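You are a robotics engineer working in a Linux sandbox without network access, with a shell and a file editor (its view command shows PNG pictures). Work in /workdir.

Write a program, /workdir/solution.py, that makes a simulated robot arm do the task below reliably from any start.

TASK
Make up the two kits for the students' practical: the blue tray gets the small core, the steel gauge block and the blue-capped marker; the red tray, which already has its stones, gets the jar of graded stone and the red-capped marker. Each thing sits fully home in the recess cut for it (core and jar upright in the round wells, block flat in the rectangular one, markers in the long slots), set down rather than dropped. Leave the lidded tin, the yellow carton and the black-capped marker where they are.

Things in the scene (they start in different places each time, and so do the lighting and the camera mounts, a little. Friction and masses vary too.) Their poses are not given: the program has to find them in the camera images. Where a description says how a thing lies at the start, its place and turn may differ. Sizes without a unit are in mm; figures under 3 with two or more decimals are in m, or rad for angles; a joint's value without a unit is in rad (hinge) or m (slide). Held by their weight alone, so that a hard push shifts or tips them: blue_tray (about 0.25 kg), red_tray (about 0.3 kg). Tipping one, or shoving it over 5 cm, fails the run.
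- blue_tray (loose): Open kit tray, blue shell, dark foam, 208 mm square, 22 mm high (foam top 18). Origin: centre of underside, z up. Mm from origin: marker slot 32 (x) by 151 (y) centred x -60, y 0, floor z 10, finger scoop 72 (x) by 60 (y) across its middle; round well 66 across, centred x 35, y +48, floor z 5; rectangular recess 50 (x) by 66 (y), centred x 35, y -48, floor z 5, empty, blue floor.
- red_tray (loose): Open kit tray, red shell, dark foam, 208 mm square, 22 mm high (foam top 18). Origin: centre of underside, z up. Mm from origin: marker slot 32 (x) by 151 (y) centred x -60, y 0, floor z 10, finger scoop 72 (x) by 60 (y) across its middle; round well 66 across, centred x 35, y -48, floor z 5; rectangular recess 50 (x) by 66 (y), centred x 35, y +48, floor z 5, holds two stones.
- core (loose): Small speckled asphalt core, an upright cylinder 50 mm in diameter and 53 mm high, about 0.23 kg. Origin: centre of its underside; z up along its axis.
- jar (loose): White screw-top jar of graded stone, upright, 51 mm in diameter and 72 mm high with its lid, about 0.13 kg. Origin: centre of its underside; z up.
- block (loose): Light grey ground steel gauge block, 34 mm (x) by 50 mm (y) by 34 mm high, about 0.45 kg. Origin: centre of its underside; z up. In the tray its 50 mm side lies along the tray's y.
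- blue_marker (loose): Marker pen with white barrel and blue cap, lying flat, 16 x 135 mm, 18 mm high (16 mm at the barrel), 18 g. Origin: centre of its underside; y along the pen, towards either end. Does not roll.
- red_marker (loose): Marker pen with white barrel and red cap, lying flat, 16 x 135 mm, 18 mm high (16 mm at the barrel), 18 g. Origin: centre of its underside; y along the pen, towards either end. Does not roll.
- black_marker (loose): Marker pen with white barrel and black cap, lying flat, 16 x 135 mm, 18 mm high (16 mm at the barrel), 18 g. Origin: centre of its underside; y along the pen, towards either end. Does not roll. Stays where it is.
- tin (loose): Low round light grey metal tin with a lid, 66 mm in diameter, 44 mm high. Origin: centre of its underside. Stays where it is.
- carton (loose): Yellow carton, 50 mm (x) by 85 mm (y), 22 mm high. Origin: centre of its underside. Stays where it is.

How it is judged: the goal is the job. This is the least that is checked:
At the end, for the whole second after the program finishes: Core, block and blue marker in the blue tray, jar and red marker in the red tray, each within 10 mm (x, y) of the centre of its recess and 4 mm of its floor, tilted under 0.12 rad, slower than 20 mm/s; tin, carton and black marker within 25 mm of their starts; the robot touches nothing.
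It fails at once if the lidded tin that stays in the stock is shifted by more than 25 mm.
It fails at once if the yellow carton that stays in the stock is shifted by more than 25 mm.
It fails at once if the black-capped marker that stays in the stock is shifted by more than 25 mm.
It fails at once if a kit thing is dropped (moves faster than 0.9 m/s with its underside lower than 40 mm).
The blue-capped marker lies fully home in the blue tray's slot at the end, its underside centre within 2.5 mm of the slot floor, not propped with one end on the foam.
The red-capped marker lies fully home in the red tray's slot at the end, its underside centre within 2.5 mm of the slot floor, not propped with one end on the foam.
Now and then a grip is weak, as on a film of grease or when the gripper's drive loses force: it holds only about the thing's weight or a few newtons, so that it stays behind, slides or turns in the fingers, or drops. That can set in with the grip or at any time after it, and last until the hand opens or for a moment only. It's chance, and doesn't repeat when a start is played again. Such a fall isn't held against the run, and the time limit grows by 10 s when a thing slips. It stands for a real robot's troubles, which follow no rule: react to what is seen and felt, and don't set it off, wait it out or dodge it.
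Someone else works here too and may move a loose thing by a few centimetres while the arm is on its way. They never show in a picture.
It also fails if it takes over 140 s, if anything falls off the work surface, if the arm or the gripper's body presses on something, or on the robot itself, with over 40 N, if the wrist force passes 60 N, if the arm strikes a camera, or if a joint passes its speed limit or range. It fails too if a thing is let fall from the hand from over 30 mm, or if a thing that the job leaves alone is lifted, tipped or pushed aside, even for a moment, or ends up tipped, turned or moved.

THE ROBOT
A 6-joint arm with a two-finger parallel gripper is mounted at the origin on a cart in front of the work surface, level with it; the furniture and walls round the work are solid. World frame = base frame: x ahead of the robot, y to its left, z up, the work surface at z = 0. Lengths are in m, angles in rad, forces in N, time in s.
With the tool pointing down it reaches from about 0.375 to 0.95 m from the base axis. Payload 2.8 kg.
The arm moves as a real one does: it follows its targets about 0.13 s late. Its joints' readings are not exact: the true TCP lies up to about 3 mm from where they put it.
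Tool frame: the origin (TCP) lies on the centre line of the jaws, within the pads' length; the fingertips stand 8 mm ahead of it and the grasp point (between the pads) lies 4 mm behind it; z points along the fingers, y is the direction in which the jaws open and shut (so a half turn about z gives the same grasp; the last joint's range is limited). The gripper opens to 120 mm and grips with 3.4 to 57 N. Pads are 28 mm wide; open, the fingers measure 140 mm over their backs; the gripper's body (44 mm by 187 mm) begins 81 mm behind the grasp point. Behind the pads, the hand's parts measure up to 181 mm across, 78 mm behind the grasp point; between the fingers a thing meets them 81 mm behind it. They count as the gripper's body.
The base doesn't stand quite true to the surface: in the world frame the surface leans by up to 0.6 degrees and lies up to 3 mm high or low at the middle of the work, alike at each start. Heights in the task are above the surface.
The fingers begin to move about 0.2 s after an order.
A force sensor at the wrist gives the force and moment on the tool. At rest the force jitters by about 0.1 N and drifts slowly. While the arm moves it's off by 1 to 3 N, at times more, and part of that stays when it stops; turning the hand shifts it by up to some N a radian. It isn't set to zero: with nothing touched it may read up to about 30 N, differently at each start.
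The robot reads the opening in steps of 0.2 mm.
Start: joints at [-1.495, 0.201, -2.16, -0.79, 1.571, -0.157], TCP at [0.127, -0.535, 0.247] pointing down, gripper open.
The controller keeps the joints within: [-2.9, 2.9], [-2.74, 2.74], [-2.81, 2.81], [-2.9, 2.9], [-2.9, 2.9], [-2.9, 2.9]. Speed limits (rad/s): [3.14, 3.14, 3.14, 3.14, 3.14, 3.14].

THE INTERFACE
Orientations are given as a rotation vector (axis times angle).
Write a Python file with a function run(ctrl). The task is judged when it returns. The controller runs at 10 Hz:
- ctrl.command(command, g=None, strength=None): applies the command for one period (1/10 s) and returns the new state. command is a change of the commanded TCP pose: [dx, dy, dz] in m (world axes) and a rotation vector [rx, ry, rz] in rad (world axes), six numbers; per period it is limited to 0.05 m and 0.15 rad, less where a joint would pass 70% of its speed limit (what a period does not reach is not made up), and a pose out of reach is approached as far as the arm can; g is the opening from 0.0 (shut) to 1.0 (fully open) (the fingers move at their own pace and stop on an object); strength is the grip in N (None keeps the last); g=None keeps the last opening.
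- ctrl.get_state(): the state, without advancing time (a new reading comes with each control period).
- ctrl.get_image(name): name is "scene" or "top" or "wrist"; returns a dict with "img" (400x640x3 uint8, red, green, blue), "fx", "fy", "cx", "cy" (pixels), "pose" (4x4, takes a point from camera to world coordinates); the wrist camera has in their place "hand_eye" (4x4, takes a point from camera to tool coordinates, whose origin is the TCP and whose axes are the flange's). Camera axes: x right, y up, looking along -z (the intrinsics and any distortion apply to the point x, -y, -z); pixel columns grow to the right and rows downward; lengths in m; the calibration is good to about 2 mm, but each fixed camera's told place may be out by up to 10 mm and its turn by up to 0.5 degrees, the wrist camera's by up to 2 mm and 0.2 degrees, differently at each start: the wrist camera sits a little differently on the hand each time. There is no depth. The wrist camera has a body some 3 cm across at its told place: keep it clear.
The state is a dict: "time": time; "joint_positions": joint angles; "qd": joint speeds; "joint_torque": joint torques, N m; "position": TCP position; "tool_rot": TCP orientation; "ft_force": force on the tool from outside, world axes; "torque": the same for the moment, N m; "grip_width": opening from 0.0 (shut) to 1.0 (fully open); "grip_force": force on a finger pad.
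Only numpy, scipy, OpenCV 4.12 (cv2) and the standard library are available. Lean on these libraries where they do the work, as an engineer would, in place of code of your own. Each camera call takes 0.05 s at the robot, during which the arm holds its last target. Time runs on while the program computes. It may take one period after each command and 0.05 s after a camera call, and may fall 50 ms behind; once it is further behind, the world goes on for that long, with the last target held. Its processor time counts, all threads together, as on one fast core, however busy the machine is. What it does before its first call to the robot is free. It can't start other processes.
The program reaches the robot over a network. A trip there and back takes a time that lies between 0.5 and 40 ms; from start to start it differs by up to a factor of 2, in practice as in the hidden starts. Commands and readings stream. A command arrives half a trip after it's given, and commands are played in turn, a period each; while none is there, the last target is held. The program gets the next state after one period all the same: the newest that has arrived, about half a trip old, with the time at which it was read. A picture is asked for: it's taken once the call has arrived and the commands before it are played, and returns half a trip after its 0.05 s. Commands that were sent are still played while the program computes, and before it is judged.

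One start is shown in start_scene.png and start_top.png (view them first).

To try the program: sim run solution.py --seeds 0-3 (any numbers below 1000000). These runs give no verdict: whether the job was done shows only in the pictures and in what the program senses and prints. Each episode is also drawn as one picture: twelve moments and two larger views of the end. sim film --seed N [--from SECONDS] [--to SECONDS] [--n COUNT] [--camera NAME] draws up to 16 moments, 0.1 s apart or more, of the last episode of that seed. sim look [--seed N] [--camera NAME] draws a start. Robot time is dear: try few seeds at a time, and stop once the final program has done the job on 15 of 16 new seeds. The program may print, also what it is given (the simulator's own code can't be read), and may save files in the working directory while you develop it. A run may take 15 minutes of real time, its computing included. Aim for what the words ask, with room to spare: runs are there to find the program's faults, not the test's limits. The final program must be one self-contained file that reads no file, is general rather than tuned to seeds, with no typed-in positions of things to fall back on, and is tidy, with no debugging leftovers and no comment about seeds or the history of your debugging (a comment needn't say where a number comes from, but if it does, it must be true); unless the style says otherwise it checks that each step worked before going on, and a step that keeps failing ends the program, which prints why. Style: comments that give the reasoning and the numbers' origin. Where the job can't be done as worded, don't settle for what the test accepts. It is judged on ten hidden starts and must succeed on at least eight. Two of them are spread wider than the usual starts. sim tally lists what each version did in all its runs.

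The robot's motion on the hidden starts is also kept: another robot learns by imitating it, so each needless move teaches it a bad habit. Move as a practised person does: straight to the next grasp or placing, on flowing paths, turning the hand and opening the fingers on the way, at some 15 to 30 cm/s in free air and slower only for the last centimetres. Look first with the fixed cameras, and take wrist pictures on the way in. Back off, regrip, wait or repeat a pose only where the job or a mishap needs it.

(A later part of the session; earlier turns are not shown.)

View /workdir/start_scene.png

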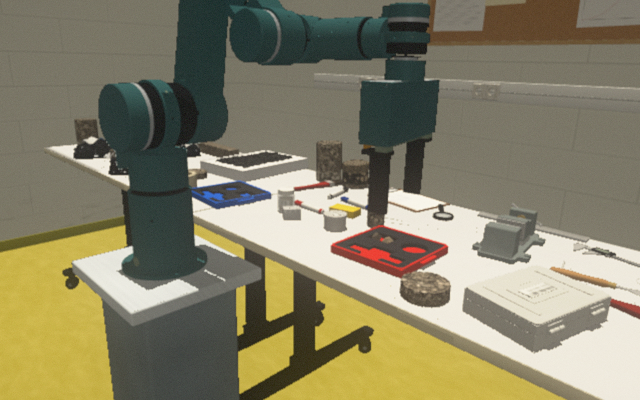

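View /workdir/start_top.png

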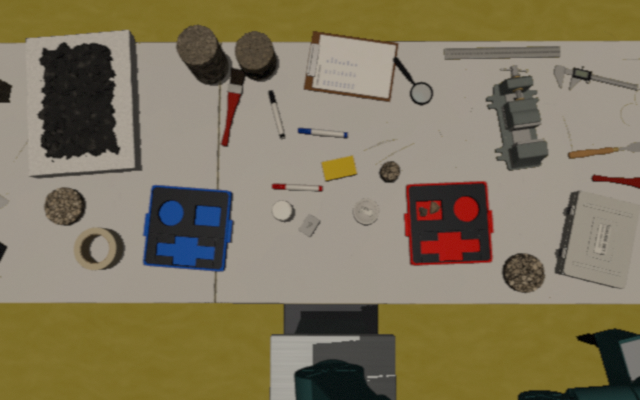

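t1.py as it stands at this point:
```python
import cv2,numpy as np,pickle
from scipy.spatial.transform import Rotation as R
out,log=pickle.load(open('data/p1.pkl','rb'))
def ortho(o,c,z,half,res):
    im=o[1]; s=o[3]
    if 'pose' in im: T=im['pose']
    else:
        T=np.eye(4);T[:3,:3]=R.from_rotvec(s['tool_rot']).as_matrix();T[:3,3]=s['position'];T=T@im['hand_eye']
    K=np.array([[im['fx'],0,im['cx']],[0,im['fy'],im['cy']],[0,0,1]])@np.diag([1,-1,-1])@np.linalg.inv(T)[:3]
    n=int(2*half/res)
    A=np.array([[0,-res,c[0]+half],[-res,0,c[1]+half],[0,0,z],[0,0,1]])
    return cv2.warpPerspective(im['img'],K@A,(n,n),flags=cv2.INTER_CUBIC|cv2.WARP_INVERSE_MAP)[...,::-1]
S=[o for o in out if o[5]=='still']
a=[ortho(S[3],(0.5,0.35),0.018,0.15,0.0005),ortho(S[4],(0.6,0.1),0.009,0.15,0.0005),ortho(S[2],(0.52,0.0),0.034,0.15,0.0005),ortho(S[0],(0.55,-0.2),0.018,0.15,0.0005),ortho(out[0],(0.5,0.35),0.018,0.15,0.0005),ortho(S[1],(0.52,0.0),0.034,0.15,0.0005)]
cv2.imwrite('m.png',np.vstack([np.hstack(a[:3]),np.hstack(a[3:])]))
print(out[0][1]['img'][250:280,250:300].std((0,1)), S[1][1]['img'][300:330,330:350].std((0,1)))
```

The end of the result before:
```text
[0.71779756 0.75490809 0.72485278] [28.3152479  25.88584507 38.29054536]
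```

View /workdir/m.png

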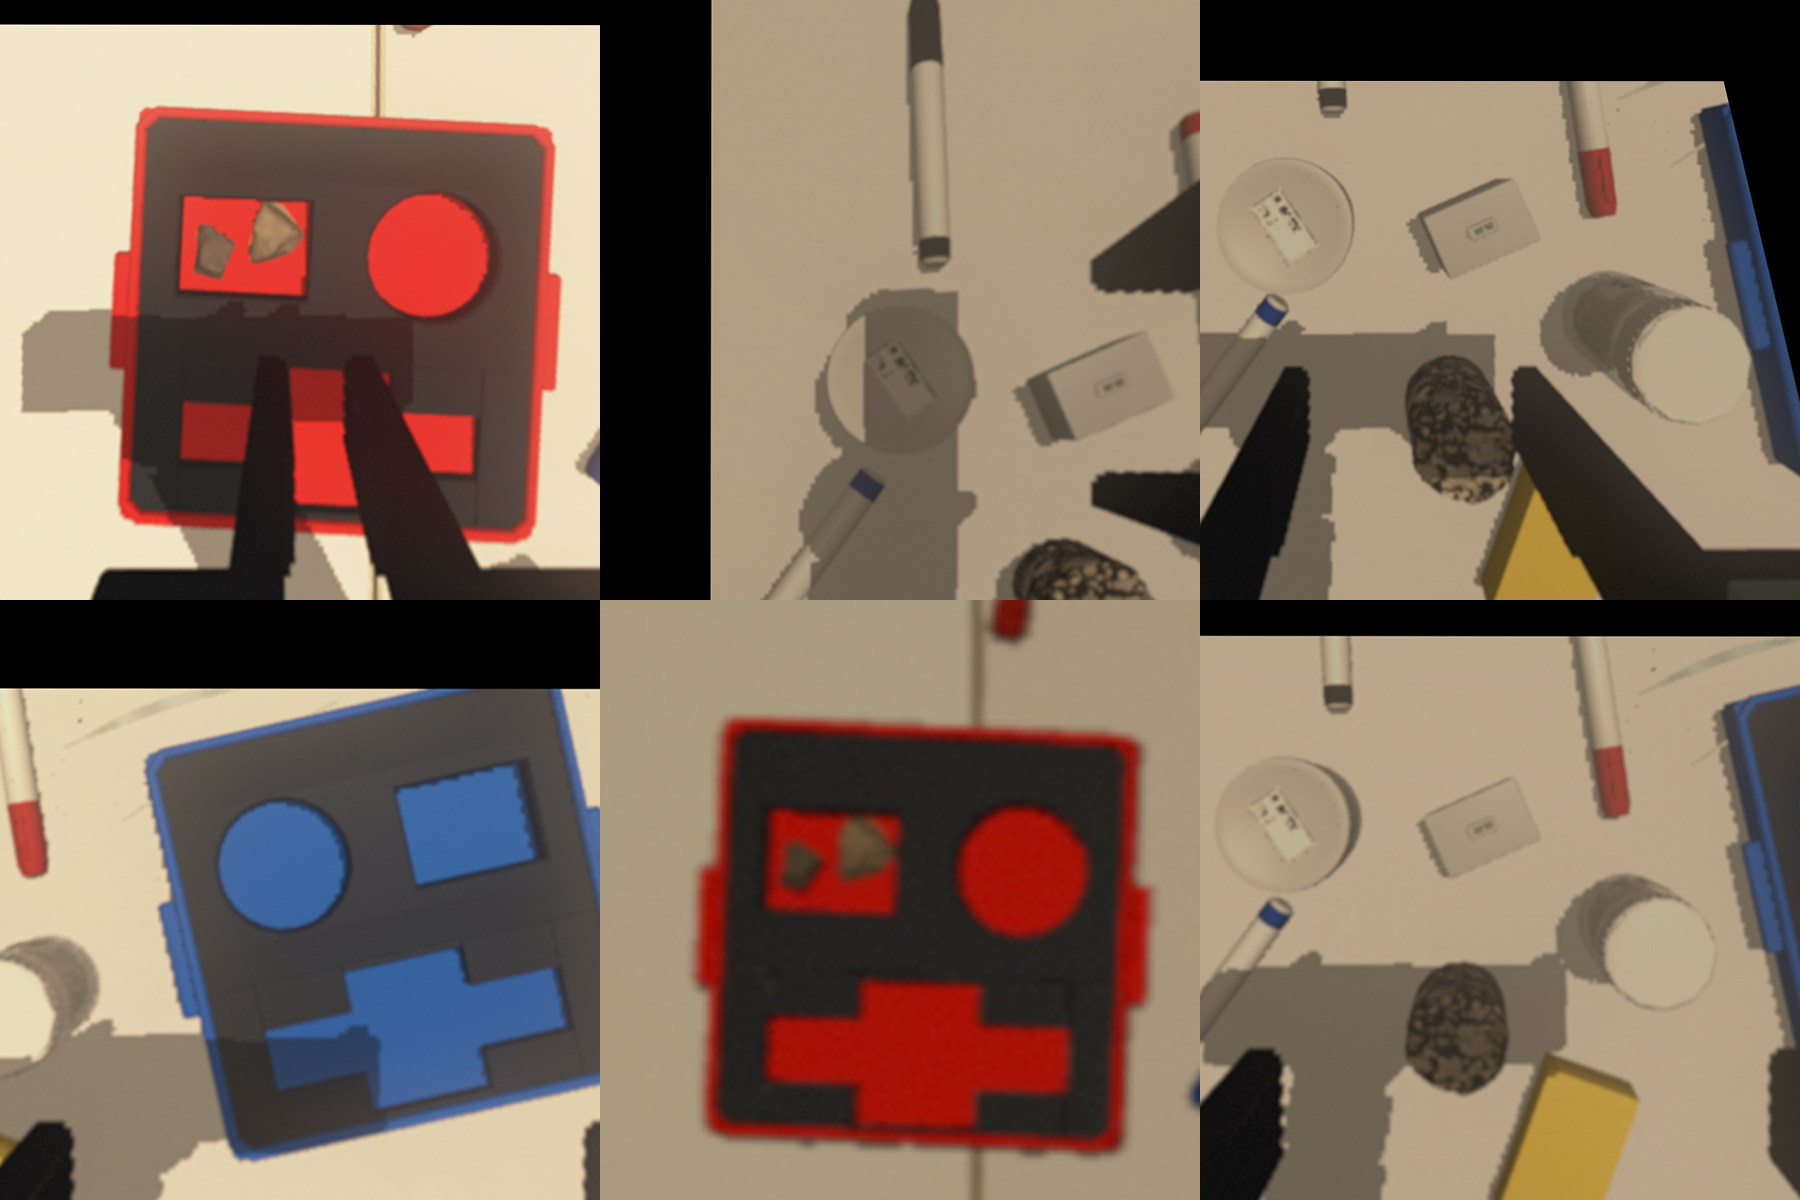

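```bash
cd /workdir; cat > vis.py <<'E'
import itertools
from dataclasses import dataclass

import cv2
import numpy as np
from scipy.spatial.transform import Rotation

MM = 1e-3


def rot2(a):
    return np.array([[np.cos(a), -np.sin(a)], [np.sin(a), np.cos(a)]])


def wrap(a, period=2 * np.pi):
    return (a + period / 2) % period - period / 2


def ramp(v, lo, hi):
    return np.clip((v - lo) / (hi - lo), 0, 1)


# ---------------------------------------------------------------- shapes
# An edge sample is (x, y, z, direction of its outward normal, when it shows).
ALWAYS, FACING, AVERTED = 0, 1, -1


def polygon(corners, z, shows=ALWAYS, step=5):
    """Edge samples of a counter-clockwise polygon."""
    rows = []
    for a, b in zip(np.array(corners, float), np.roll(corners, -1, axis=0)):
        d = b - a
        n = max(2, round(np.hypot(*d) / step))
        rows += [(*(a + d * (i + 0.5) / n), z, np.arctan2(-d[0], d[1]), shows) for i in range(n)]
    return np.array(rows)


def rectangle(x, y, w, h):
    return [(x - w / 2, y - h / 2), (x + w / 2, y - h / 2), (x + w / 2, y + h / 2), (x - w / 2, y + h / 2)]


def circle(x, y, r, z, shows=ALWAYS):
    a = np.linspace(0, 2 * np.pi, 48, endpoint=False)
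    return np.c_[x + r * np.cos(a), y + r * np.sin(a), np.full(48, z), a, np.full(48, shows)]


def patch(x, y, w, h, z, step=5):
    """Sample points that fill a rectangle."""
    u, v = (np.linspace(-s / 2, s / 2, max(2, round(s / step) + 1)) for s in (w, h))
    return np.array([(x + a, y + b, z) for a in u for b in v])


def disc(x, y, r, z):
    p = patch(0, 0, 2 * r, 2 * r, z)
    return p[np.hypot(p[:, 0], p[:, 1]) <= r] + (x, y, 0)


class Shape:
    """What a thing looks like: its edges, and patches (look, weight, points). Given in mm."""

    def __init__(self, size, plane, period, edges, patches):
        self.size = np.array(size) * MM
        self.plane = plane * MM     # height of the face that is searched for
        self.period = period        # the turn after which it looks the same; 0 if round
        self.edges = np.vstack(edges) * (MM, MM, MM, 1, 1)
        self.patches = [(look, weight, points * MM) for look, weight, points in patches]
        self.radius = np.hypot(*self.size[:2]) / 2 if period else self.size[0] / 2


def cylinder_shape(d, h, patches):
    return Shape((d, d, h), h, 0, [circle(0, 0, d / 2, h), circle(0, 0, d / 2, 0, FACING)[::2]], patches)


def box_shape(w, l, h, patches):
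    outline = rectangle(0, 0, w, l)
    return Shape((w, l, h), h, np.pi, [polygon(outline, h, step=3), polygon(outline, 0, FACING, 6)], patches)


def marker_shape(colour):
    # Measured in wrist pictures: the cap is 34 mm long, the band at the other end 10 mm.
    cap, band = rectangle(0, 50.5, 17, 34), rectangle(0, -61, 16, 10)
    return Shape((16, 135, 18), 10, 2 * np.pi,
                 [polygon(cap, 10, step=3), polygon(band, 10, step=3), polygon(rectangle(0, -11, 16, 89), 9)],
                 [(colour, 0.5, patch(0, 50.5, 8, 26, 12)), (colour, 0.25, patch(0, -61, 8, 4, 12)),
                  ("pale", 0.5, patch(0, -11, 6, 80, 12))])


def tray_shape(colour, well_y):
    cross = [(-96, -30), (-76, -30), (-76, -75.5), (-44, -75.5), (-44, -30), (-24, -30),
             (-24, 30), (-44, 30), (-44, 75.5), (-76, 75.5), (-76, 30), (-96, 30)]
    recess, shell = rectangle(35, -well_y, 50, 66), rectangle(0, 0, 208, 208)
    # Of a recess the camera sees the near lip and the far foot of the wall.
    edges = [polygon(cross, 18, FACING), polygon(cross, 10, AVERTED),
             polygon(recess, 18, FACING), polygon(recess, 5, AVERTED),
             circle(35, well_y, 33, 18, FACING), circle(35, well_y, 33, 5, AVERTED),
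             polygon(shell, 22, AVERTED, 10), polygon(shell, 0, FACING, 10)]
    floors = np.vstack([patch(-60, 0, 16, 135, 14, 8), patch(-60, 0, 56, 44, 14, 12),
                        disc(35, well_y, 24, 12)[::3], patch(35, -well_y, 34, 50, 12, 12)])
    foam = np.vstack([patch(84, 0, 16, 180, 18, 12), patch(-11, 0, 10, 180, 18, 12), patch(35, 0, 50, 10, 18, 12)])
    return Shape((208, 208, 22), 16, 2 * np.pi, edges, [(colour, 0.5, floors), ("dark", 0.5, foam)])


SHAPES = {
    "blue_tray": tray_shape("blue", 48),
    "red_tray": tray_shape("red", -48),
    "blue_marker": marker_shape("blue"),
    "red_marker": marker_shape("red"),
    "black_marker": marker_shape("dark"),
    "carton": box_shape(50, 85, 22, [("yellow", 0.5, patch(0, 0, 40, 75, 22)),
                                     ("pale", 0.3, polygon(rectangle(0, 0, 70, 105), 22)[:, :3])]),
    "core": cylinder_shape(50, 53, [("speckled", 0.6, disc(0, 0, 19, 53)), ("pale", -0.4, disc(0, 0, 22, 53)),
                                    ("speckled", -0.5, circle(0, 0, 37, 40)[:, :3])]),
    "jar": cylinder_shape(51, 72, [("plain", 0.3, disc(0, 0, 17, 72)), ("white", 0.3, disc(0, 0, 22, 72))]),
    "tin": cylinder_shape(66, 44, [("pale", 0.3, disc(0, 0, 29, 44)), ("plain", -0.2, disc(0, 0, 11, 44))]),
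    "block": box_shape(34, 50, 34, [("pale", 0.3, patch(0, 0, 26, 42, 34))]),
}


@dataclass
class Sighting:
    xy: np.ndarray
    yaw: float
    z: float            # height of what it stands on
    shape: Shape
    edge: float = 0     # agreement of the edges in view, 1 at best
    score: float = 0
    seen: float = 1     # share of the edges that are in view

    def to_world(self, local):
        return self.xy + np.asarray(local) @ rot2(self.yaw).T

    def distance(self, points):
        """Distance of points from the footprint, negative inside."""
        local = (np.asarray(points) - self.xy) @ rot2(self.yaw)
        if not self.shape.period:
            return np.linalg.norm(local, axis=-1) - self.shape.radius
        d = np.abs(local) - self.shape.size[:2] / 2
        return np.linalg.norm(np.maximum(d, 0), axis=-1) + np.minimum(d.max(axis=-1), 0)


# ---------------------------------------------------------------- pictures
class View:
    """A picture, and where it was taken from."""

    def __init__(self, shot, pose, res):
        self.img, self.centre, self.res = shot["img"], pose[:3, 3], res
        lens = np.array([[shot["fx"], 0, shot["cx"]], [0, shot["fy"], shot["cy"]], [0, 0, 1]])
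        self.matrix = lens @ np.diag([1, -1, -1]) @ np.linalg.inv(pose)[:3]
        self.valid = np.full(self.img.shape[:2], 255, np.uint8)
        # The table is the largest bright area, so it gives the colour and strength of the light.
        pixels = self.img[::8, ::8].reshape(-1, 3)
        level = pixels.min(axis=1)
        self.white = np.median(pixels[level >= np.percentile(level, 65)], axis=0).astype(np.float32)

    def project(self, points):
        h = np.asarray(points) @ self.matrix[:, :3].T + self.matrix[:, 3]
        return h[..., :2] / h[..., 2:]

    def hide(self, points):
        """Ignore the part of the picture that a convex body covers."""
        hull = cv2.convexHull(np.clip(self.project(points), -5000, 5000).astype(np.int32))
        cv2.fillConvexPoly(self.valid, hull, 0)


class Chart:
    """A picture redrawn to scale on a level plane (columns along x, rows along y)."""

    def __init__(self, view, centre, half, z):
        self.view, self.z, self.res = view, z, view.res
        self.origin = np.asarray(centre) - half
        size = tuple(4 * np.ceil(np.ones(2) * half / self.res / 2).astype(int))
        to_world = np.array([[self.res, 0, self.origin[0]], [0, self.res, self.origin[1]], [0, 0, z], [0, 0, 1]])
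        warp, flags = view.matrix @ to_world, cv2.INTER_LINEAR | cv2.WARP_INVERSE_MAP
        img = cv2.warpPerspective(view.img, warp, size, flags=flags, borderMode=cv2.BORDER_REPLICATE)
        self.valid = cv2.erode(cv2.warpPerspective(view.valid, warp, size, flags=flags), np.ones((3, 3))) / np.float32(255)
        # Logarithms make contrast the same in light and shade; the offset keeps noise in the blacks down.
        self.log = cv2.log((img.astype(np.float32) + 8) / (view.white + 8))
        smooth = cv2.GaussianBlur(self.log, (0, 0), 0.6)
        gx, gy = cv2.Scharr(smooth, -1, 1, 0, scale=1 / 32), cv2.Scharr(smooth, -1, 0, 1, scale=1 / 32)
        mean = np.full((1, 3), 1 / 3, np.float32)
        self.tensor = xx, yy, xy = [cv2.transform(a * b, mean) for a, b in ((gx, gx), (gy, gy), (gx, gy))]
        # Edge direction as a doubled angle (either polarity counts), scaled by the strongest edge
        # close by: grey-on-grey outlines then weigh nearly as much as the borders of shadows.
        scale = self.valid / (cv2.dilate(xx + yy, np.ones((3, 3))) + 0.006 ** 2)
        self.maps = {"cos": (xx - yy) * scale, "sin": 2 * xy * scale}

    def map(self, look):
        """How far each pixel has a look: 1 yes, -1 no, 0 out of view."""
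        if look not in self.maps:
            r, g, b = cv2.split(self.log)
            xx, yy, xy = self.tensor
            top, low = np.maximum(np.maximum(r, g), b), np.minimum(np.minimum(r, g), b)
            if look == "red":
                m = ramp(r - np.maximum(g, b), 0.25, 0.55)
            elif look == "blue":
                m = ramp(b - r, 0.3, 0.6)
            elif look == "yellow":
                m = ramp(np.minimum(r, g) - b, 0.3, 0.6)
            elif look == "dark":
                m = ramp(top, -0.45, -0.8) * ramp(top - low, 0.6, 0.35)
            elif look == "pale":
                m = ramp(low, -0.9, -0.4) * ramp(top - low, 0.6, 0.35)
            elif look == "white":
                m = ramp(low, -0.7, 0.0)
            elif look == "plain":
                m = ramp(np.sqrt(xx + yy), 0.025, 0.005)
            else:   # speckled: strong gradients in all directions
                xx, yy, xy = (cv2.GaussianBlur(t, (0, 0), 3 * MM / self.res) for t in self.tensor)
                weakest = (xx + yy) / 2 - np.hypot((xx - yy) / 2, xy)
                m = ramp(np.sqrt(np.maximum(weakest, 0)), 0.015, 0.05)
            self.maps[look] = ((2 * m - 1) * self.valid).astype(np.float32)
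        return self.maps[look]

    def sample(self, image, points, poses, z):
        """Values at a shape's points, for each of several poses (x, y, yaw)."""
        eye = self.view.centre
        c, s = np.cos(poses[:, 2:]), np.sin(poses[:, 2:])
        k = (eye[2] - self.z) / (eye[2] - z - points[:, 2])
        x = eye[0] + k * (poses[:, :1] + c * points[:, 0] - s * points[:, 1] - eye[0])
        y = eye[1] + k * (poses[:, 1:2] + s * points[:, 0] + c * points[:, 1] - eye[1])
        u, v = ((w - o) / self.res for w, o in zip((x, y), self.origin))
        return cv2.remap(image, u.astype(np.float32), v.astype(np.float32), cv2.INTER_LINEAR)

    def candidates(self, shape, yaws, allowed, count):
        """Best places for a shape, by template matching at a coarse scale."""
        shrink = 2 if shape.radius < 0.1 else 4
        res = self.res * shrink
        looks = ["cos", "sin"] + sorted({p[0] for p in shape.patches})
        stack = cv2.resize(cv2.merge([self.map(k) for k in looks]), None, fx=1 / shrink, fy=1 / shrink,
                           interpolation=cv2.INTER_AREA)
        edges = shape.edges[np.abs(shape.edges[:, 2] - shape.plane) < 15 * MM]
        n = int((shape.radius + 15 * MM) / res) + 1
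        stack = cv2.copyMakeBorder(stack, n, n, n, n, cv2.BORDER_CONSTANT)
        scores = []
        for yaw in yaws:
            template = np.zeros((2 * n + 1, 2 * n + 1, len(looks)), np.float32)
            double = 2 * (edges[:, 3] + yaw)
            for look, weight, points in [("cos", 1.5 * np.cos(double), edges), ("sin", 1.5 * np.sin(double), edges),
                                         *shape.patches]:
                u, v = (np.rint(points[:, :2] @ rot2(yaw).T / res).astype(int) + n).T
                np.add.at(template[..., looks.index(look)], (v, u), weight / len(points))
            scores.append(cv2.matchTemplate(stack, template, cv2.TM_CCORR))
        best = np.max(scores, axis=0)
        v, u = np.nonzero((best >= cv2.dilate(best, np.ones((3, 3)))) & (best > 0))
        xy = self.origin + (np.c_[u, v] + 0.5) * res - self.res / 2
        keep = np.nonzero(allowed(xy))[0]
        keep = keep[np.argsort(-best[v[keep], u[keep]])[:count]]
        return [(*xy[i], yaws[np.argmax([s[v[i], u[i]] for s in scores])]) for i in keep]

    def fit(self, shape, pose, z):
        """Climb from a pose to the best match of the whole shape, seen in perspective."""
        pose, e = np.array(pose), shape.edges
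        to_eye = (self.view.centre[:2] - pose[:2]) @ rot2(pose[2]) - e[:, :2]
        e = e[e[:, 4] * (to_eye[:, 0] * np.cos(e[:, 3]) + to_eye[:, 1] * np.sin(e[:, 3])) >= 0]

        def rate(poses):
            double = 2 * (e[:, 3] + poses[:, 2:])
            edge = np.mean(self.sample(self.maps["cos"], e, poses, z) * np.cos(double)
                           + self.sample(self.maps["sin"], e, poses, z) * np.sin(double), axis=1)
            return edge, edge + sum(weight * self.sample(self.map(look), points, poses, z).mean(axis=1)
                                    for look, weight, points in shape.patches)

        turns = np.arange(-2, 3) / shape.radius if shape.period else [0]
        grid = np.array(list(itertools.product(range(-2, 3), range(-2, 3), turns))) * self.res
        for step in (1.2, 0.6, 0.2):
            poses = pose + step * grid
            edge, score = rate(poses)
            i = np.argmax(score)
            pose = poses[i]
        seen = float(self.sample(self.valid, e, pose[None], z).mean())
        return Sighting(pose[:2], pose[2], z, shape, edge[i] / max(seen, 0.3), score[i] / max(seen, 0.6), seen)


def search(view, shape, centre, reach, z=0.0, yaw=None, allowed=None, count=4):
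    """Sightings of a shape within reach of a place, best first."""
    chart = Chart(view, centre, np.asarray(reach) + shape.radius + 15 * MM, z + shape.plane)
    if not shape.period:
        yaws = [0.0]
    elif yaw is None:
        yaws = np.arange(0, shape.period, np.pi / 18)
    else:
        yaws = yaw + np.arange(-3, 4) * 0.12

    def inside(xy):
        near = np.all(np.abs(xy - centre) <= reach, axis=-1)
        return near & allowed(xy) if allowed else near

    found = [chart.fit(shape, pose, z) for pose in chart.candidates(shape, yaws, inside, count)]
    return sorted(found, key=lambda s: -s.score)
E
cat > tv.py <<'E'
from vis import *
import pickle,time,sys
cv2.setNumThreads(1)
out,log=pickle.load(open('data/p1.pkl','rb'))
top=out[0][1]
def draw(img,view,s,col,off=(0,0),k=1):
    e=s.shape.edges; e=e[e[:,4]!=1] 
    P=np.c_[s.to_world(e[:,:2]),e[:,2]+s.z]
    for u in (view.project(P)-off+0.5)*k-0.5: cv2.circle(img,tuple(np.rint(u).astype(int)),0 if k<3 else 1,col,-1)
def survey(view):
    F={};txt=''
    for n,sh in SHAPES.items():
        def allowed(xy):
            ok=np.ones(len(xy),bool)
            for o in F.values(): ok&=o.distance(xy)>sh.size[0]/2-0.005
            return ok
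        r=search(view,sh,np.array([0.56,0]),np.array([0.25,0.45]),allowed=allowed,count=6)
        F[n]=r[0]
        sec=[q for q in r if np.linalg.norm(q.xy-r[0].xy)>0.008]
        txt+=' %s %.2f/%.2f(%.2f)'%(n[:5],r[0].edge,r[0].score,sec[0].score if sec else 0)
    return F,txt
if __name__=='__main__':
  ims=[];A=[]
  for s in range(1,49):
    im=cv2.imread(f'looks/top_{s}.png'); shot=dict(top,img=im[...,::-1].copy())
    t=time.process_time(); v=View(shot,top['pose'],0.002); F,txt=survey(v); print(s,'%.2f'%(time.process_time()-t),txt)
    A.append([[*f.xy,wrap(f.yaw)] for f in F.values()])
    c=im[60:310,150:490].copy()
    for n,f in F.items(): draw(c,v,f,{'jar':(0,255,0),'tin':(255,0,255),'block':(0,0,255)}.get(n,(255,255,0)),(150,60))
    cv2.putText(c,str(s),(5,15),0,0.5,(0,0,0)); ims.append(c)
  for j in (0,1): cv2.imwrite(f'm{j}.png',np.vstack([np.hstack(ims[24*j+i:24*j+i+6]) for i in range(0,24,6)]))
  print(np.min(A,0).round(2),np.max(A,0).round(2))
E
python3 tv.py
```

View /workdir/m0.png

```text
1 2.31  blue_ 0.73/1.73(0.52) red_t 0.68/1.64(0.46) blue_ 0.34/1.46(0.98) red_m 0.37/1.54(1.14) black 0.33/1.52(0.99) carto 0.69/1.49(0.60) core 0.68/1.55(0.93) jar 0.49/1.07(0.86) tin 0.54/0.94(0.60) block 0.53/0.83(0.69)
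2 2.57  blue_ 0.60/1.59(0.50) red_t 0.54/1.50(0.42) blue_ 0.29/1.20(0.99) red_m 0.33/1.33(1.25) black 0.44/1.52(1.10) carto 0.61/1.40(0.59) core 0.63/1.54(0.97) jar 0.56/1.15(0.88) tin 0.59/1.02(0.83) block 0.54/0.84(0.66)
3 2.24  blue_ 0.64/1.64(0.50) red_t 0.58/1.53(0.46) blue_ 0.31/1.33(0.97) red_m 0.26/1.40(1.25) black 0.28/1.39(1.18) carto 0.55/1.35(0.59) core 0.66/1.52(0.79) jar 0.49/1.07(0.87) tin 0.38/0.83(0.66) block 0.68/0.98(0.71)
4 2.25  blue_ 0.73/1.73(0.48) red_t 0.67/1.63(0.46) blue_ 0.31/1.31(1.01) red_m 0.44/1.60(1.14) black 0.33/1.40(1.20) carto 0.61/1.41(0.56) core 0.73/1.77(0.93) jar 0.50/1.10(0.91) tin 0.10/0.58(0.52) block 0.38/0.68(0.68)
5 2.21  blue_ 0.58/1.50(0.42) red_t 0.52/1.47(0.40) blue_ 0.38/1.23(0.98) red_m 0.29/1.40(1.28) black 0.22/1.18(0.88) carto 0.30/0.25(0.21) core 0.67/1.69(0.98) jar 0.59/1.15(0.87) tin 0.51/0.88(0.69) block 0.54/0.84(0.69)
6 2.19  blue_ 0.57/1.55(0.46) red_t 0.62/1.49(0.32) blue_ 0.45/1.05(0.97) red_m 0.36/1.41(1.18) black 0.08/1.19(1.16) carto 0.67/1.47(0.62) core 0.68/1.09(0.63) jar 0.43/1.03(0.94) tin 0.49/0.71(0.67) block 0.52/0.82(0.68)
7 2.32  blue_ 0.68/1.68(0.54) red_t 0.63/1.60(0.48) blue_ 0.43/1.51(0.98) red_m 0.37/1.55(1.25) black 0.38/1.50(1.21) carto 0.69/1.49(0.61) core 0.68/1.66(0.89) jar 0.49/1.07(0.83) tin 0.42/0.80(0.63) block 0.53/0.83(0.66)
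8 2.26  blue_ 0.60/1.60(0.52) red_t 0.63/1.53(0.40) blue_ 0.27/1.20(0.97) red_m 0.34/1.51(1.20) black 0.24/1.25(1.09) carto 0.62/1.42(0.54) core 0.78/1.77(0.90) jar 0.56/1.13(0.87) tin 0.39/0.81(0.59) block 0.51/0.81(0.71)
9 2.64  blue_ 0.57/1.56(0.50) red_t 0.64/1.61(0.45) blue_ 0.29/1.22(0.95) red_m 0.45/1.52(0.95) black 0.10/1.23(1.21) carto 0.60/1.39(0.82) core 0.68/1.65(0.97) jar 0.41/1.00(0.91) tin 0.52/0.84(0.69) block 0.53/0.83(0.69)
10 2.12  blue_ 0.51/1.48(0.47) red_t 0.57/1.53(0.41) blue_ 0.42/1.29(1.01) red_m 0.30/1.28(1.20) black 0.27/1.23(1.21) carto 0.71/1.50(0.61) core 0.77/1.16(0.72) jar 0.46/1.02(0.91) tin 0.48/0.85(0.56) block 0.50/0.80(0.72)
11 2.25  blue_ 0.64/1.64(0.50) red_t 0.65/1.61(0.46) blue_ 0.22/1.31(0.92) red_m 0.18/1.38(0.97) black 0.31/1.45(1.18) carto 0.68/1.44(0.90) core 0.68/1.58(0.96) jar 0.48/1.07(0.91) tin 0.70/1.15(0.72) block 0.59/0.89(0.67)
12 2.21  blue_ 0.54/1.54(0.49) red_t 0.56/1.53(0.43) blue_ 0.26/1.16(0.96) red_m 0.30/1.32(0.99) black 0.24/1.26(1.25) carto 0.63/1.41(0.62) core 0.74/1.69(0.90) jar 0.47/1.05(0.91) tin 0.48/0.86(0.50) block 0.42/0.72(0.69)
13 2.26  blue_ 0.78/1.76(0.53) red_t 0.61/1.57(0.44) blue_ 0.45/1.36(0.98) red_m 0.35/1.50(1.24) black 0.32/1.39(1.14) carto 0.80/1.60(0.98) core 0.79/1.18(0.61) jar 0.55/1.14(0.89) tin 0.41/0.80(0.65) block 0.53/0.83(0.69)
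14 2.20  blue_ 0.72/1.72(0.56) red_t 0.70/1.66(0.46) blue_ 0.31/1.33(0.95) red_m 0.29/1.54(1.49) black 0.40/1.56(1.17) carto 0.70/1.48(0.90) core 0.62/1.46(0.80) jar 0.56/1.15(0.89) tin 0.45/0.85(0.58) block 0.52/0.82(0.77)
15 2.86  blue_ 0.72/1.69(0.46) red_t 0.76/1.25(0.08) blue_ 0.51/1.14(1.01) red_m 0.49/1.70(1.15) black 0.44/1.26(1.26) carto 0.81/1.61(0.66) core 0.61/1.11(0.56) jar 0.52/1.12(0.91) tin 0.56/0.92(0.55) block 0.52/0.82(0.76)
16 2.68  blue_ 0.61/1.61(0.51) red_t 0.52/1.47(0.53) blue_ 0.37/1.20(0.98) red_m 0.29/1.44(1.28) black 0.22/1.25(1.17) carto 0.67/1.47(0.59) core 0.61/1.60(0.95) jar 0.41/0.99(0.86) tin 0.50/0.91(0.54) block 0.57/0.87(0.66)
17 2.72  blue_ 0.74/1.74(0.52) red_t 0.71/1.68(0.50) blue_ 0.39/1.26(0.98) red_m 0.51/1.67(1.24) black 0.34/1.46(1.01) carto 0.80/1.60(0.63) core 0.55/1.06(0.61) jar 0.46/1.05(0.91) tin 0.45/0.87(0.57) block 0.52/0.82(0.73)
18 2.31  blue_ 0.59/1.58(0.50) red_t 0.47/1.42(0.39) blue_ 0.32/1.27(0.99) red_m 0.29/1.30(1.10) black 0.26/1.26(1.18) carto 0.61/1.40(0.62) core 0.73/1.63(0.91) jar 0.49/1.09(0.87) tin 0.46/0.90(0.55) block 0.48/0.78(0.63)
19 2.20  blue_ 0.59/1.59(0.51) red_t 0.52/1.48(0.42) blue_ 0.19/1.36(1.20) red_m 0.31/1.48(1.26) black 0.06/1.22(1.21) carto 0.28/0.55(0.18) core 0.81/1.28(0.72) jar 0.44/1.04(0.88) tin 0.41/0.82(0.59) block 0.55/0.85(0.65)
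20 2.24  blue_ 0.66/1.65(0.50) red_t 0.60/1.53(0.36) blue_ 0.40/1.50(0.97) red_m 0.37/1.53(1.02) black 0.36/1.45(1.17) carto 0.58/1.28(0.93) core 0.62/1.35(0.88) jar 0.47/1.05(0.95) tin 0.44/0.84(0.54) block 0.59/0.74(0.69)
21 2.22  blue_ 0.52/1.52(0.46) red_t 0.58/1.54(0.45) blue_ 0.26/0.99(0.96) red_m 0.31/1.36(0.95) black 0.43/1.42(1.21) carto 0.63/1.43(0.61) core 0.65/1.25(0.67) jar 0.54/1.12(0.92) tin 0.43/0.79(0.68) block 0.49/0.79(0.71)
22 2.22  blue_ 0.59/1.59(0.51) red_t 0.52/1.47(0.43) blue_ 0.35/1.24(0.96) red_m 0.30/1.37(1.13) black 0.31/1.24(1.12) carto 0.31/0.24(0.23) core 0.67/1.69(0.89) jar 0.45/1.04(0.87) tin 0.46/0.78(0.58) block 0.55/0.85(0.67)
23 2.36  blue_ 0.56/1.56(0.50) red_t 0.52/1.47(0.41) blue_ 0.21/1.19(0.95) red_m 0.23/1.29(0.98) black 0.28/1.38(1.10) carto 0.28/0.54(0.26) core 0.66/1.48(1.04) jar 0.28/0.88(0.87) tin 0.41/0.82(0.73) block 0.47/0.77(0.72)
24 2.21  blue_ 0.74/1.74(0.54) red_t 0.66/1.62(0.45) blue_ 0.41/1.45(0.98) red_m 0.41/1.61(1.42) black 0.31/1.40(1.26) carto 0.79/1.59(0.63) core 0.73/1.31(0.94) jar 0.48/1.07(0.85) tin 0.37/0.69(0.55) block 0.49/0.79(0.65)
25 2.22  blue_ 0.61/1.61(0.51) red_t 0.56/1.52(0.40) blue_ 0.41/1.05(0.98) red_m 0.34/1.30(0.99) black 0.37/1.35(1.18) carto 0.71/1.50(1.06) core 0.65/0.90(0.69) jar 0.43/1.02(0.93) tin 0.45/0.83(0.62) block 0.61/0.91(0.72)
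26 2.21  blue_ 0.66/1.66(0.50) red_t 0.48/1.42(0.45) blue_ 0.28/1.14(0.99) red_m 0.29/1.35(1.31) black 0.28/1.25(1.16) carto 0.73/1.53(0.57) core 0.75/1.33(0.64) jar 0.56/1.15(0.91) tin 0.47/0.87(0.60) block 0.61/0.91(0.69)
27 2.20  blue_ 0.53/1.53(0.50) red_t 0.53/1.48(0.43) blue_ 0.25/1.17(0.94) red_m 0.40/1.43(0.97) black 0.32/1.29(1.20) carto 0.58/1.37(0.55) core 0.69/1.62(1.01) jar 0.38/0.97(0.89) tin 0.49/0.88(0.56) block 0.52/0.82(0.68)
28 2.17  blue_ 0.70/1.70(0.50) red_t 0.69/1.66(0.49) blue_ 0.45/1.54(0.99) red_m 0.49/1.64(0.98) black 0.29/1.47(1.10) carto 0.75/1.55(0.60) core 0.68/1.64(0.99) jar 0.48/1.04(0.87) tin 0.40/0.77(0.71) block 0.56/0.86(0.73)
29 2.69  blue_ 0.65/1.65(0.50) red_t 0.59/1.55(0.43) blue_ 0.31/1.29(0.99) red_m 0.30/1.41(1.20) black 0.27/1.28(1.26) carto 0.59/1.38(0.61) core 0.73/1.65(0.81) jar 0.59/1.12(0.89) tin 0.08/0.52(0.50) block 0.51/0.81(0.68)
30 2.71  blue_ 0.57/1.57(0.51) red_t 0.55/1.50(0.41) blue_ 0.42/1.32(0.95) red_m 0.27/1.38(1.33) black 0.40/1.42(1.06) carto 0.70/1.49(0.61) core 0.67/1.50(0.60) jar 0.45/1.03(0.92) tin 0.40/0.84(0.74) block 0.52/0.82(0.75)
31 2.75  blue_ 0.64/1.57(0.44) red_t 0.61/1.56(0.56) blue_ 0.43/1.34(0.97) red_m 0.45/1.55(1.24) black 0.43/1.50(1.30) carto 0.74/1.54(0.64) core 0.64/1.56(1.07) jar 0.46/1.04(0.85) tin 0.48/0.85(0.74) block 0.50/0.80(0.70)
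32 2.28  blue_ 0.61/1.61(0.50) red_t 0.59/1.55(0.45) blue_ 0.37/1.32(0.99) red_m 0.22/1.44(1.44) black 0.38/1.39(0.88) carto 0.65/1.45(0.62) core 0.66/1.63(0.88) jar 0.48/1.06(0.87) tin 0.33/0.65(0.53) block 0.48/0.78(0.66)
33 2.33  blue_ 0.68/1.68(0.52) red_t 0.53/1.48(0.42) blue_ 0.32/1.24(1.00) red_m 0.33/1.42(1.27) black 0.31/1.32(0.98) carto 0.32/0.23(0.21) core 0.60/1.56(1.07) jar 0.53/1.11(0.89) tin 0.49/0.81(0.75) block 0.44/0.74(0.69)
34 2.44  blue_ 0.59/1.53(0.45) red_t 0.74/1.45(0.21) blue_ 0.27/1.00(0.96) red_m 0.42/1.60(1.28) black 0.32/1.25(1.11) carto 0.80/1.60(0.65) core 0.78/0.99(0.56) jar 0.47/1.05(0.88) tin 0.50/0.86(0.58) block 0.47/0.77(0.74)
35 2.58  blue_ 0.66/1.66(0.50) red_t 0.69/1.49(0.26) blue_ 0.46/1.03(0.99) red_m 0.35/1.45(1.03) black 0.34/1.23(1.19) carto 0.80/1.60(0.63) core 0.68/0.98(0.67) jar 0.49/1.08(0.91) tin 0.58/0.96(0.60) block 0.61/0.91(0.69)
36 2.12  blue_ 0.61/1.61(0.50) red_t 0.68/1.65(0.46) blue_ 0.41/1.13(0.93) red_m 0.44/1.57(1.01) black 0.03/1.21(1.20) carto 0.78/1.58(0.85) core 0.67/1.24(0.74) jar 0.50/1.09(0.92) tin 0.46/0.80(0.77) block 0.49/0.79(0.74)
37 2.11  blue_ 0.57/1.57(0.51) red_t 0.55/1.50(0.42) blue_ 0.34/1.28(0.95) red_m 0.32/1.47(1.03) black 0.20/1.44(1.28) carto 0.65/1.45(0.61) core 0.68/1.69(0.92) jar 0.51/1.09(0.93) tin 0.16/0.55(0.55) block 0.36/0.66(0.64)
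38 2.16  blue_ 0.70/1.70(0.51) red_t 0.70/1.67(0.47) blue_ 0.44/1.27(0.98) red_m 0.41/1.60(1.06) black 0.31/1.38(1.19) carto 0.81/1.59(0.68) core 0.69/1.27(0.74) jar 0.52/1.12(0.91) tin 0.47/0.82(0.56) block 0.53/0.83(0.70)
39 2.19  blue_ 0.60/1.60(0.52) red_t 0.56/1.51(0.43) blue_ 0.36/1.31(0.99) red_m 0.37/1.51(1.23) black 0.10/1.26(1.21) carto 0.65/1.44(0.62) core 0.65/1.62(0.88) jar 0.50/1.04(0.91) tin 0.48/0.83(0.79) block 0.56/0.86(0.70)
40 2.14  blue_ 0.74/1.74(0.53) red_t 0.68/1.60(0.40) blue_ 0.41/1.33(0.97) red_m 0.33/1.42(1.22) black 0.38/1.45(1.14) carto 0.80/1.60(0.63) core 0.64/1.19(0.84) jar 0.46/1.06(0.86) tin 0.47/0.84(0.66) block 0.53/0.83(0.68)
41 2.73  blue_ 0.62/1.62(0.50) red_t 0.65/1.44(0.38) blue_ 0.33/0.99(0.97) red_m 0.43/1.51(1.06) black 0.07/1.11(1.11) carto 0.71/1.51(0.61) core 0.79/0.90(0.65) jar 0.53/1.08(0.98) tin 0.47/0.90(0.55) block 0.53/0.83(0.69)
42 2.61  blue_ 0.57/1.49(0.51) red_t 0.74/1.66(0.42) blue_ 0.48/1.09(0.98) red_m 0.39/1.47(0.97) black 0.29/1.20(1.09) carto 0.15/0.31(0.13) core 0.74/1.18(0.60) jar 0.47/1.04(0.91) tin 0.46/0.80(0.67) block 0.51/0.81(0.74)
43 2.22  blue_ 0.63/1.63(0.50) red_t 0.60/1.57(0.45) blue_ 0.32/1.27(0.96) red_m 0.34/1.52(0.98) black 0.39/1.43(1.17) carto 0.60/1.40(0.59) core 0.76/1.73(0.90) jar 0.49/1.08(0.87) tin 0.50/0.86(0.57) block 0.56/0.86(0.69)
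44 2.11  blue_ 0.58/1.58(0.53) red_t 0.55/1.51(0.49) blue_ 0.32/1.32(1.02) red_m 0.32/1.50(1.17) black 0.40/1.49(1.21) carto 0.29/0.57(0.54) core 0.71/1.60(0.99) jar 0.46/1.05(0.90) tin 0.35/0.77(0.77) block 0.48/0.78(0.74)
45 2.07  blue_ 0.62/1.62(0.52) red_t 0.59/1.55(0.43) blue_ 0.27/1.32(0.96) red_m 0.30/1.37(0.98) black 0.17/1.28(1.15) carto 0.63/1.41(0.58) core 0.63/1.53(1.02) jar 0.47/1.06(0.91) tin 0.63/1.05(0.73) block 0.50/0.80(0.66)
46 2.14  blue_ 0.69/1.69(0.51) red_t 0.66/1.62(0.47) blue_ 0.30/1.38(0.98) red_m 0.35/1.52(0.96) black 0.30/1.39(1.36) carto 0.61/1.38(0.56) core 0.64/1.64(0.94) jar 0.50/1.04(0.85) tin 0.47/0.81(0.55) block 0.48/0.78(0.71)
47 2.11  blue_ 0.72/1.72(0.53) red_t 0.67/1.64(0.47) blue_ 0.32/1.41(1.01) red_m 0.36/1.57(0.96) black 0.34/1.45(1.25) carto 0.70/1.50(0.59) core 0.58/1.51(0.85) jar 0.55/1.12(0.84) tin 0.40/0.81(0.79) block 0.55/0.85(0.71)
48 2.20  blue_ 0.53/1.53(0.49) red_t 0.59/1.57(0.45) blue_ 0.27/1.21(0.96) red_m 0.25/1.35(0.97) black 0.21/1.25(1.22) carto 0.55/1.33(0.59) core 0.66/1.60(0.96) jar 0.43/1.00(0.93) tin 0.41/0.80(0.59) block 0.52/0.82(0.78)
[[ 0.36 -0.34 -0.29]
 [ 0.37 -0.32 -0.29]
 [ 0.36 -0.19 -3.04]
 [ 0.5  -0.19 -3.01]
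 [ 0.32 -0.42 -3.07]
 [ 0.31 -0.14 -0.07]
 [ 0.36 -0.16  0.  ]
 [ 0.36 -0.24  0.  ]
 [ 0.31 -0.19  0.  ]
 [ 0.33 -0.14  0.  ]] [[0.57 0.41 0.23]
 [0.56 0.41 0.23]
 [0.7  0.3  3.08]
 [0.69 0.3  3.09]
 [0.74 0.42 2.6 ]
 [0.75 0.28 2.99]
 [0.6  0.18 0.  ]
 [0.6  0.22 0.  ]
 [0.68 0.29 0.  ]
 [0.73 0.34 3.1 ]]
```

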